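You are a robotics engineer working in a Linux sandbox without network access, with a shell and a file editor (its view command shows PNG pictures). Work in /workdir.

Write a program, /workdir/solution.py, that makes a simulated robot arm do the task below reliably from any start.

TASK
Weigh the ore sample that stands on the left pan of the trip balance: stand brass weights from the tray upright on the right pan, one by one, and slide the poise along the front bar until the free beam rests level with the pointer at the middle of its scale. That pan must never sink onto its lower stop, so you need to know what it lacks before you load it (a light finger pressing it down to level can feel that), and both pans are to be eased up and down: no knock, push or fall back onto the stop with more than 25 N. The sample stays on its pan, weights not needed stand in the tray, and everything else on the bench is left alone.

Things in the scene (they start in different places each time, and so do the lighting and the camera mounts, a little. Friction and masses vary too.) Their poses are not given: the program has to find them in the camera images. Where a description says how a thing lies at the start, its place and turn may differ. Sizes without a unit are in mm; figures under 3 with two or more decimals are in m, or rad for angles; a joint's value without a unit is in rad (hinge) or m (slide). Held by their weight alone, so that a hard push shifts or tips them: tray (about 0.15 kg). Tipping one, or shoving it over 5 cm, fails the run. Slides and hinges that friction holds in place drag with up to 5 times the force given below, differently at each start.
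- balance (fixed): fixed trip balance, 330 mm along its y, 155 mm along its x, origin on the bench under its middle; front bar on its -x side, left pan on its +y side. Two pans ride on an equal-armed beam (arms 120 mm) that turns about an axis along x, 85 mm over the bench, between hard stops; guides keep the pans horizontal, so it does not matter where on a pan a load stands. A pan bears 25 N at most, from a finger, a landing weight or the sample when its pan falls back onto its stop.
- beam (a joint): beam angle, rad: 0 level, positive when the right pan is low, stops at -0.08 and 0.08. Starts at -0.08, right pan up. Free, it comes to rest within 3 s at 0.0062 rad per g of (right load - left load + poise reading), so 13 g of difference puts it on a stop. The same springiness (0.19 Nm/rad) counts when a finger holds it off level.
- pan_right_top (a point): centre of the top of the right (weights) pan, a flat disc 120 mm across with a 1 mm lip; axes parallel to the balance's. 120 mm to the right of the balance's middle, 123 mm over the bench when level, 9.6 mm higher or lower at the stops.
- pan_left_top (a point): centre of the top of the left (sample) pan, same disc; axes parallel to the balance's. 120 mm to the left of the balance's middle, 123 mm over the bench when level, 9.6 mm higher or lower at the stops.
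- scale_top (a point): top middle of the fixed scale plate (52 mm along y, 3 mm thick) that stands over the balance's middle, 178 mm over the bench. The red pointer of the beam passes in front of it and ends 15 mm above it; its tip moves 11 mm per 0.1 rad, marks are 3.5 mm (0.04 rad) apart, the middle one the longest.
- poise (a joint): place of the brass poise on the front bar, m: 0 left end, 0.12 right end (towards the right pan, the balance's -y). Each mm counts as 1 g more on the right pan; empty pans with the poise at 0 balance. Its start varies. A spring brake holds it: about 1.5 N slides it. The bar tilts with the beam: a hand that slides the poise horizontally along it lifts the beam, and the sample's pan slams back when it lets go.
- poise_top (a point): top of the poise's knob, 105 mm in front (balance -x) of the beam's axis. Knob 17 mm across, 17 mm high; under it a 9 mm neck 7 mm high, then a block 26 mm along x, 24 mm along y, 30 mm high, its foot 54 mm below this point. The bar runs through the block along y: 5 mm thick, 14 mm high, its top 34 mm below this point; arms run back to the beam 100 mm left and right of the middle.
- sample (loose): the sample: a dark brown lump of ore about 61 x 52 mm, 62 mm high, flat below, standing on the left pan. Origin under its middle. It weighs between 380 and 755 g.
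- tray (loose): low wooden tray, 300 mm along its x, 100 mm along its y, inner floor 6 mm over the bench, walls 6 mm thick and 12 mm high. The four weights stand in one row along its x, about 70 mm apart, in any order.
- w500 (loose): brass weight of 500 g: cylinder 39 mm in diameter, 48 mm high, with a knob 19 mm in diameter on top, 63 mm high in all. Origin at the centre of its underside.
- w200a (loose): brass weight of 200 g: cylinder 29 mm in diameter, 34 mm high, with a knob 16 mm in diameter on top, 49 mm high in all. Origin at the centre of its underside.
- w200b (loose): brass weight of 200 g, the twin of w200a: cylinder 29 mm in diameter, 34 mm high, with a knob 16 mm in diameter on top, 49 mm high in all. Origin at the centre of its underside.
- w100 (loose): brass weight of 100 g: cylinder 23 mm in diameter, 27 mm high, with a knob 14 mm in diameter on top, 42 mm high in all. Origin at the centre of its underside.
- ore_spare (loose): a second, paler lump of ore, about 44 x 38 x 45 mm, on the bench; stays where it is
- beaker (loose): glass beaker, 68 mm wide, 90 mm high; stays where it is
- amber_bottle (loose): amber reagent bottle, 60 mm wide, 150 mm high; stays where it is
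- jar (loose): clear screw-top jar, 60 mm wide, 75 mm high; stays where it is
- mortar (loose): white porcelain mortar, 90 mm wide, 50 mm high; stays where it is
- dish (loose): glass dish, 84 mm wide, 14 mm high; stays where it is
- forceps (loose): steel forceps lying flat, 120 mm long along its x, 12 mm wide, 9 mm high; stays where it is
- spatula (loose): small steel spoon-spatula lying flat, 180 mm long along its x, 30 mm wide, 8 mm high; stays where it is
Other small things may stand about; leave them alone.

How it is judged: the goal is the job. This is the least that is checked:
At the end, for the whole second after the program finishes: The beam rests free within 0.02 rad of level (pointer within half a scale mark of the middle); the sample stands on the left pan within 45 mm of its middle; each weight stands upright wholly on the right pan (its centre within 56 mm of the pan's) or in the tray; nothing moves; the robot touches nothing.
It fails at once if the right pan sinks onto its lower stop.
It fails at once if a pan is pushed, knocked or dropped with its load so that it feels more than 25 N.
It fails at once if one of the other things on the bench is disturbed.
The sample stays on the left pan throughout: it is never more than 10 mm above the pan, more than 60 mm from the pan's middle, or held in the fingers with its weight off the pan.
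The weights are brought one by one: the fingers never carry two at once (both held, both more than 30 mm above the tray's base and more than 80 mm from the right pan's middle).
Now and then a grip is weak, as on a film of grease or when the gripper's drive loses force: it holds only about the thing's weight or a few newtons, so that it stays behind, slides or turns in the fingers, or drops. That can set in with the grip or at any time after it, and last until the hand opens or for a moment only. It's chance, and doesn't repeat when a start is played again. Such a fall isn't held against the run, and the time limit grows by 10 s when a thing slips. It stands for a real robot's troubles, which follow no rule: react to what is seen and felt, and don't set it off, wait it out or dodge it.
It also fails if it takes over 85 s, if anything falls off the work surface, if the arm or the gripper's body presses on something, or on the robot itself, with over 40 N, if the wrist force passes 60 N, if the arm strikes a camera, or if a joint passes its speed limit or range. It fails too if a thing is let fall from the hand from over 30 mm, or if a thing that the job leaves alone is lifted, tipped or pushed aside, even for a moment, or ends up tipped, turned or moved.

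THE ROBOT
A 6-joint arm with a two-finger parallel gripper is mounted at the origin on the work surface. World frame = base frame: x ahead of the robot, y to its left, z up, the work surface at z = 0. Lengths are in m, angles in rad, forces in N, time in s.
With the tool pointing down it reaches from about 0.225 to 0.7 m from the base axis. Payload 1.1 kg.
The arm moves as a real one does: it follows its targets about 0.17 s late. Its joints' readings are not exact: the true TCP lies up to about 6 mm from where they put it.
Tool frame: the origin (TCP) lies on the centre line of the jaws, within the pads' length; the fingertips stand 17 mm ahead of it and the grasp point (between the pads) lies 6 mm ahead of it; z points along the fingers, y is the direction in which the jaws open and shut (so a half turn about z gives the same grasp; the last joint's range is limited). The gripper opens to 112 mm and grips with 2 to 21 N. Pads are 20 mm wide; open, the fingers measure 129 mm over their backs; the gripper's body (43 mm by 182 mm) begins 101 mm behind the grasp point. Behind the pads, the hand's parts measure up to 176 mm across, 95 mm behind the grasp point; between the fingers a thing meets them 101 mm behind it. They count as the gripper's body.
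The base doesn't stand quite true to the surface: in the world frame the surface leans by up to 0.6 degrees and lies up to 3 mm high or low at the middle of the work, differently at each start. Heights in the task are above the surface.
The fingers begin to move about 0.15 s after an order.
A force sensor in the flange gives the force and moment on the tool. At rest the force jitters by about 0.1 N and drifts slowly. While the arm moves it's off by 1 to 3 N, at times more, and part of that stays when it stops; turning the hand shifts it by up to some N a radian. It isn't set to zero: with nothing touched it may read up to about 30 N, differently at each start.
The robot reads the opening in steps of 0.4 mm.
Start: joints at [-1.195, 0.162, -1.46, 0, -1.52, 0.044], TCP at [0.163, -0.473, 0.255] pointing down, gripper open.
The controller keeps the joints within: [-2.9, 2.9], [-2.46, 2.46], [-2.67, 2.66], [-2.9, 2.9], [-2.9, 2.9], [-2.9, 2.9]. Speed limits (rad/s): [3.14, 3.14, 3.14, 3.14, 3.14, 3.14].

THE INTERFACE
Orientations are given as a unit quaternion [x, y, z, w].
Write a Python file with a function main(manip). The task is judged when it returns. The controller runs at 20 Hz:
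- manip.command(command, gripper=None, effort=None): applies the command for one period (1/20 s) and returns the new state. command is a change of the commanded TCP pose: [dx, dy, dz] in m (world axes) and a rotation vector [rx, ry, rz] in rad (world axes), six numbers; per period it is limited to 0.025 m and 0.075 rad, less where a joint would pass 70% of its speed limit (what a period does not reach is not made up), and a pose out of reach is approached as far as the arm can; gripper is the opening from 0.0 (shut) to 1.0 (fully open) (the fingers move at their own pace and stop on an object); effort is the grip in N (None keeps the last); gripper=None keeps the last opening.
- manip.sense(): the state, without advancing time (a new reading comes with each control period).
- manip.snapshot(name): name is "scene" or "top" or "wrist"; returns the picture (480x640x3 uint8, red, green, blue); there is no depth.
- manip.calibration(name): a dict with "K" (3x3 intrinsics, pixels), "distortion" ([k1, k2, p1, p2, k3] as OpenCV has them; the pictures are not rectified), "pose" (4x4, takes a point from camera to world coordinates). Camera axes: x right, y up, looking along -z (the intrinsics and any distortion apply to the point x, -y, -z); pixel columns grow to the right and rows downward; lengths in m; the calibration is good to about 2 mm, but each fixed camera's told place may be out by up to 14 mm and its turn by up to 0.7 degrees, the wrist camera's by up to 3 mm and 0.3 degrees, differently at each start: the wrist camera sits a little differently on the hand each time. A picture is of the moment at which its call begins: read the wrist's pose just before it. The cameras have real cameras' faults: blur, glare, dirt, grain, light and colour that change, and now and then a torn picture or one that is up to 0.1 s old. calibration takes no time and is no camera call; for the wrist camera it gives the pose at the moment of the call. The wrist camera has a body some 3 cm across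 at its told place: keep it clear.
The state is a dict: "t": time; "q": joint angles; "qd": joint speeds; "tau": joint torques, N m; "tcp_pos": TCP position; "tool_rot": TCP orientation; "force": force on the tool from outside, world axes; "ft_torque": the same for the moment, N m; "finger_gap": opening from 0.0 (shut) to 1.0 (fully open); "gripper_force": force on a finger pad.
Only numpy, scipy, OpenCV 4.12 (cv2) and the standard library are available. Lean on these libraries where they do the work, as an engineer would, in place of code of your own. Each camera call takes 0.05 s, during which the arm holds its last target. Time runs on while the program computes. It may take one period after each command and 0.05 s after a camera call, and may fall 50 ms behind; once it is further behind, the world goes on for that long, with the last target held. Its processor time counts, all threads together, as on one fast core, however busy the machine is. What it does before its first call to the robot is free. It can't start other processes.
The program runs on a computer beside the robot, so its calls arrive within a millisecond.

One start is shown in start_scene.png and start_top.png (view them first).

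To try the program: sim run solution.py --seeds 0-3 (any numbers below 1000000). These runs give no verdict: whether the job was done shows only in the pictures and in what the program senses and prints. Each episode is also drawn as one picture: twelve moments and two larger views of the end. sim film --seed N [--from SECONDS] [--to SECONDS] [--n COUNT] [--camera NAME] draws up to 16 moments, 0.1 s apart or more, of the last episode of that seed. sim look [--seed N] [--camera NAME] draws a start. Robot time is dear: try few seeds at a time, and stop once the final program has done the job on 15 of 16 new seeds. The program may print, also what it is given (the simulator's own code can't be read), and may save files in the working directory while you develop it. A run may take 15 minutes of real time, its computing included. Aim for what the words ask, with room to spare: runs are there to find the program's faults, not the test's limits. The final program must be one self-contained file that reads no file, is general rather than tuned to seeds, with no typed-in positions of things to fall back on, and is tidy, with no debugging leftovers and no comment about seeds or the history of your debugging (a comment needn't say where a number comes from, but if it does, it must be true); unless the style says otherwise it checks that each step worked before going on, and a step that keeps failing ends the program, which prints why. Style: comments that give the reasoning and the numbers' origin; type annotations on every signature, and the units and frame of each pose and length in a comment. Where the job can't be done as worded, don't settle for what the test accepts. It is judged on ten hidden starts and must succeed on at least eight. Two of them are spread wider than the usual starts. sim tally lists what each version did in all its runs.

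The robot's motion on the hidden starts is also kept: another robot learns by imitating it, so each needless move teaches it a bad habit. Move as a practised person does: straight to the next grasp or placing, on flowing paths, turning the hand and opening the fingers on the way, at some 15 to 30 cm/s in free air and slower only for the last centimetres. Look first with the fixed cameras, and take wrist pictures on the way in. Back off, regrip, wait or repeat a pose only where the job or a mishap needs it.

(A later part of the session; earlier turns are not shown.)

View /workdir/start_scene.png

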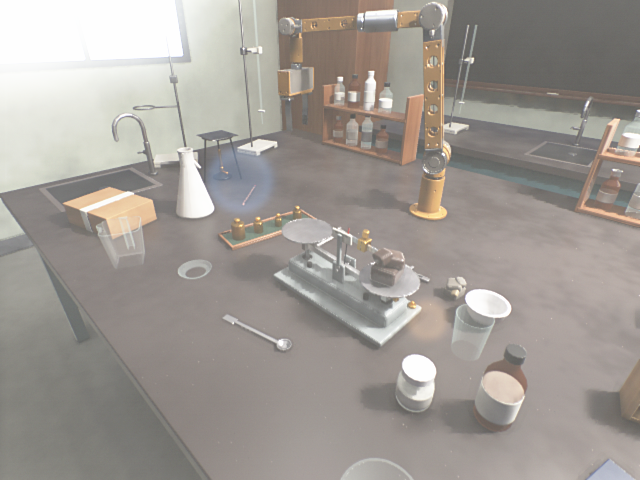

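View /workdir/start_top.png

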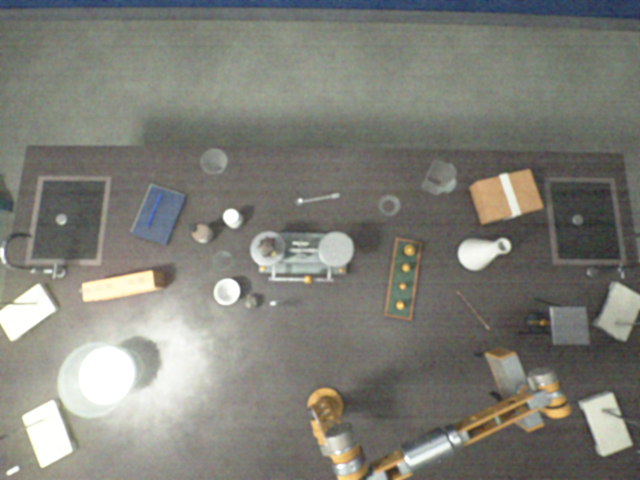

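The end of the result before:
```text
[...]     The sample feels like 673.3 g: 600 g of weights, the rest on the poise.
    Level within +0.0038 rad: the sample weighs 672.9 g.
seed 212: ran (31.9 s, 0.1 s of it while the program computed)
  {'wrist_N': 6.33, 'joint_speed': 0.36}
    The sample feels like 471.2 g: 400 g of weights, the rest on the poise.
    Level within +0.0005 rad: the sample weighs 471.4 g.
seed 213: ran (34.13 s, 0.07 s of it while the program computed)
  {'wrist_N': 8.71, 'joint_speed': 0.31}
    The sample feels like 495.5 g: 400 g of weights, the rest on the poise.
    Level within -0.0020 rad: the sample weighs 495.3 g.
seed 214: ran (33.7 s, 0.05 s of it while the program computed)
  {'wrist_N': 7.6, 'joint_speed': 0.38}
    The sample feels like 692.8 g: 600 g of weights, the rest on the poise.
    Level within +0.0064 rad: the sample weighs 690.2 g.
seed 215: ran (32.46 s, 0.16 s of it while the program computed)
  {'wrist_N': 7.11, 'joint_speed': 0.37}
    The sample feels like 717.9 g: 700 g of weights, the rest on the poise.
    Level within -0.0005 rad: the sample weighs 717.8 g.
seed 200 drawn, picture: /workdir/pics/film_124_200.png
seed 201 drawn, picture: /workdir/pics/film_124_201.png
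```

```bash
cd /workdir; python3 -c "
import cv2,numpy as np
I=[cv2.imread(f'pics/film_124_{s}.png') for s in range(200,216)]
W=[i[675:1005,:600] for i in I]; T=[cv2.resize(i[785:985,730:1130],(600,300)) for i in I]
for n,A in (('a',W),('b',T)): cv2.imwrite(n+'.png',np.vstack([np.hstack(A[i:i+4]) for i in range(0,16,4)]))"; sed -n '/^class Job/,$p' solution.py | grep -n -E "print|seed" ; grep -n -i -E "seed|debug|open\(" solution.py; sim tally | tail -8; wc -l solution.py
```

View /workdir/a.png

View /workdir/b.png

```text
239:        footprint = [weight.radius, weight.radius + 0.017]
241:        apart = np.maximum(abs(spots - pan.local(other.foot))[:, :2] - footprint, 0)
338:            print(f"The grip on the {weight.grams} g weight is weak: gripping anew.")
342:            print(f"The {weight.grams} g weight slid, and is now held by its knob.")
344:        print(f"The {weight.grams} g weight left the fingers: looking for it.")
384:        print(f"The sample feels like {mass:.1f} g: {load} g of weights, the rest on the poise.")
393:                print(f"Level within {angle:+.4f} rad: the sample weighs "
400:            print(f"The beam rests at {angle:+.4f} rad: trimming the poise.")
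408:        print(f"Stopped: {failure}.")
version 14, dbg_29.py: 1 runs, on seeds 29; peak wrist force 7 N, highest fall 0 mm, largest shift of a thing to be left alone 0 mm
version 15, dbg_33.py: 1 runs, on seeds 33; peak wrist force 7 N, highest fall 4 mm, largest shift of a thing to be left alone 0 mm
version 16, dbg_27.py: 1 runs, on seeds 27; peak wrist force 7 N, highest fall 6 mm, largest shift of a thing to be left alone 0 mm
version 17, dbg_30.py: 1 runs, on seeds 30; peak wrist force 8 N, highest fall 20 mm, largest shift of a thing to be left alone 0 mm
version 18, dbg_25.py: 1 runs, on seeds 25; peak wrist force 5 N, highest fall 4 mm, largest shift of a thing to be left alone 0 mm
version 19, dbg_33.py: 1 runs, on seeds 33; peak wrist force 7 N, highest fall 3 mm, largest shift of a thing to be left alone 0 mm
version 20, dbg.py: 16 runs, on seeds 100-115; peak wrist force 8 N, highest fall 0 mm, largest shift of a thing to be left alone 0 mm
version 21, solution.py as it stands: 16 runs, on seeds 200-215; peak wrist force 9 N, highest fall 1 mm, largest shift of a thing to be left alone 0 mm
909 solution.py
```

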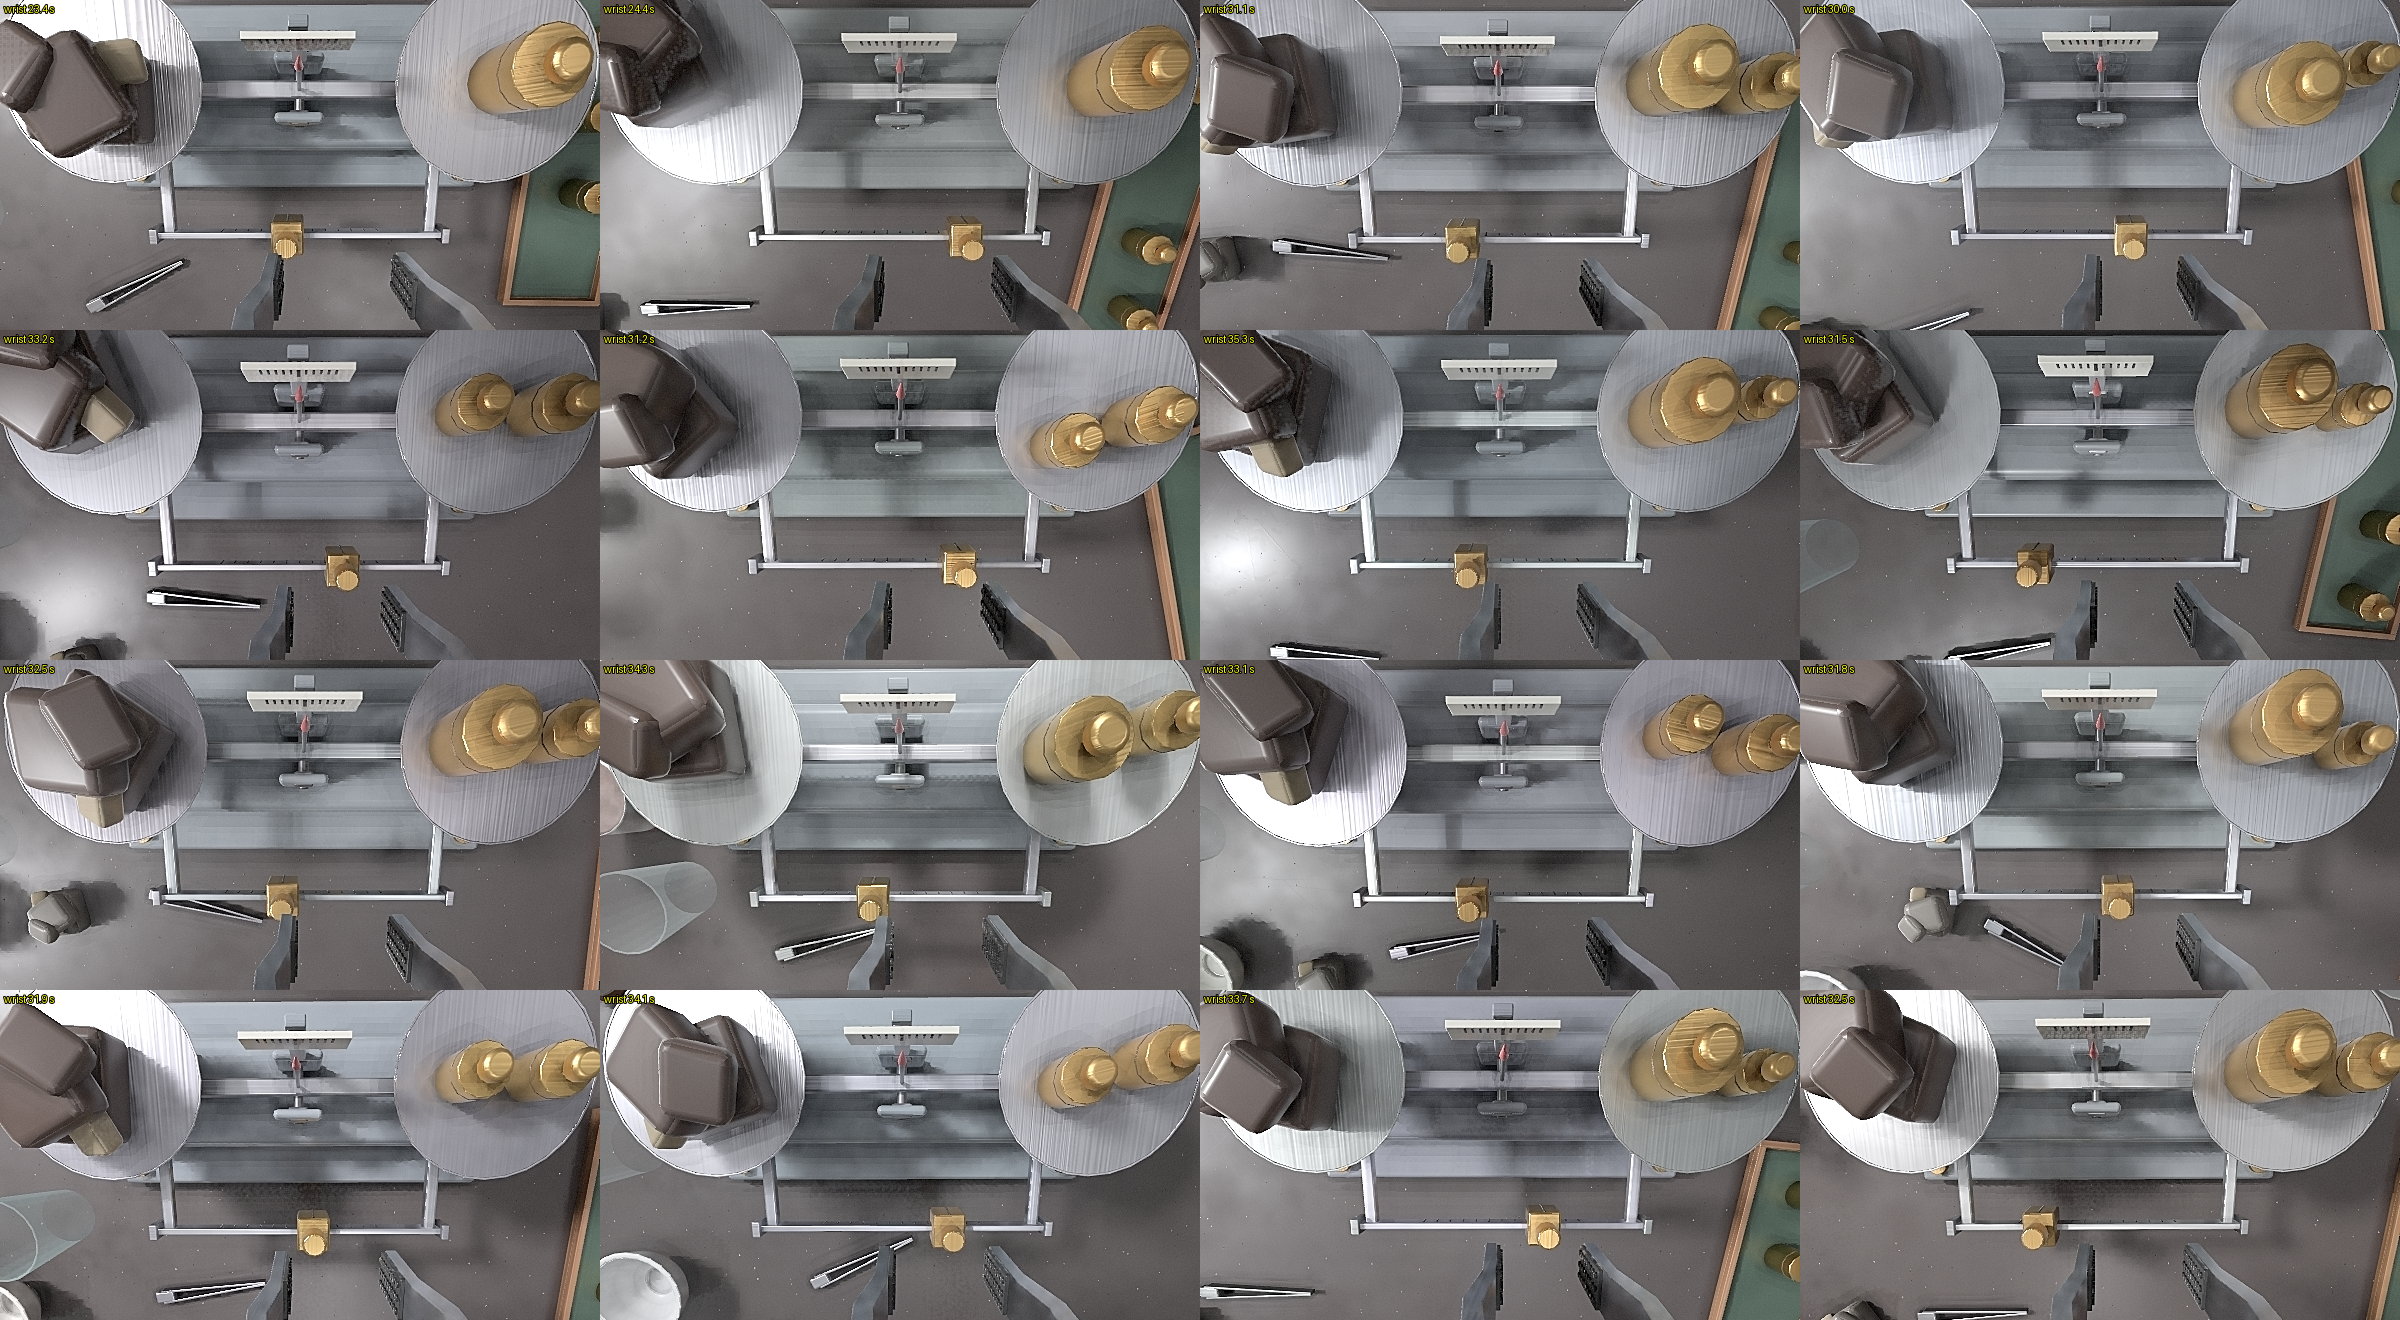

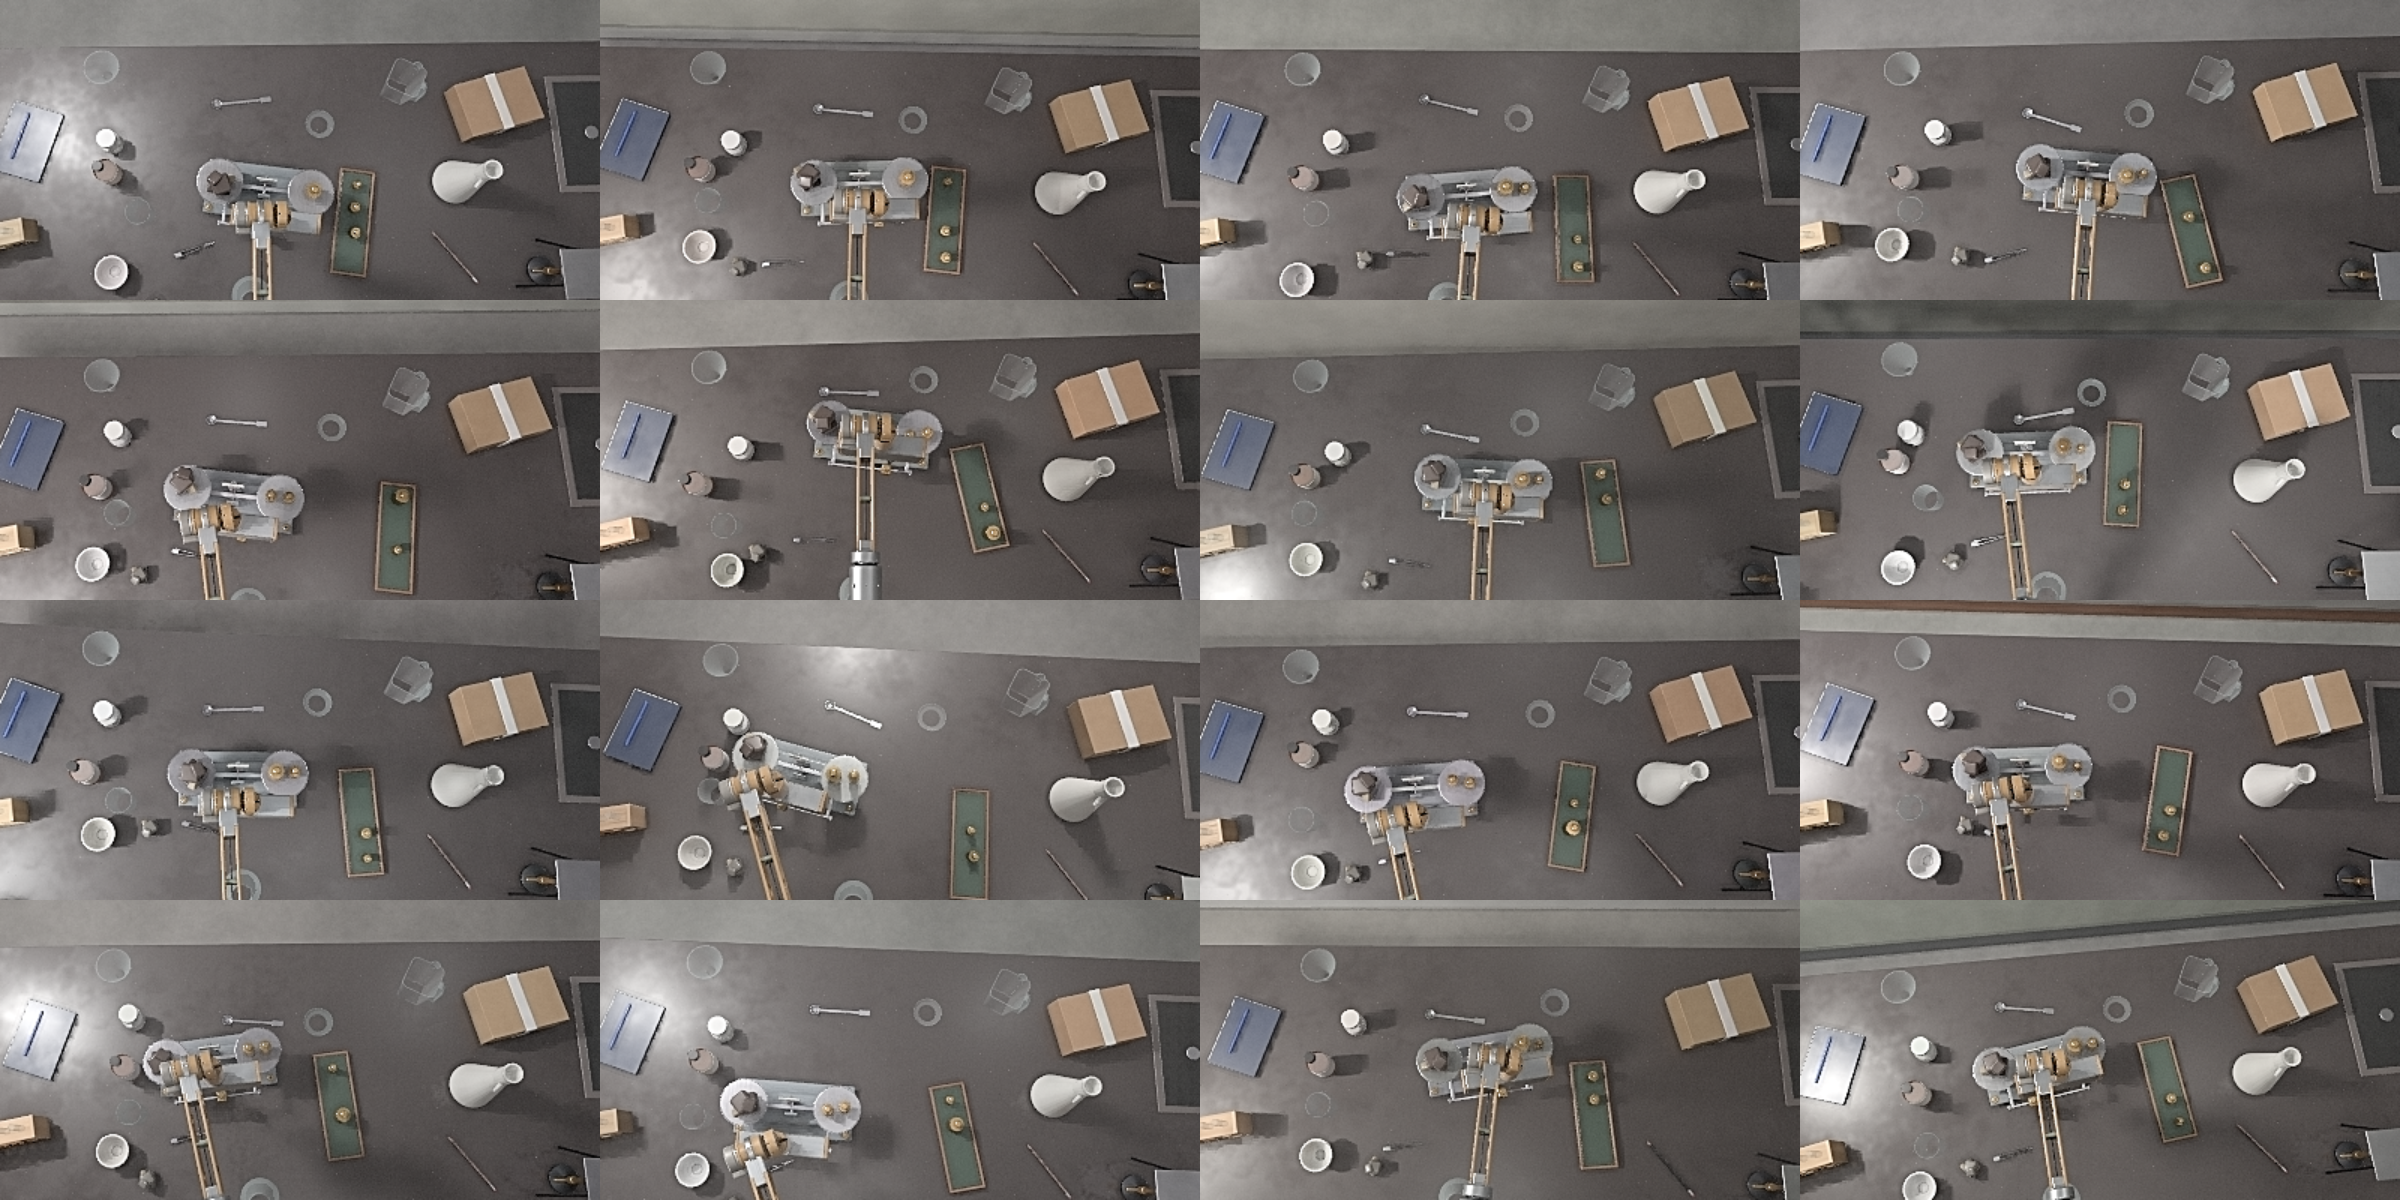

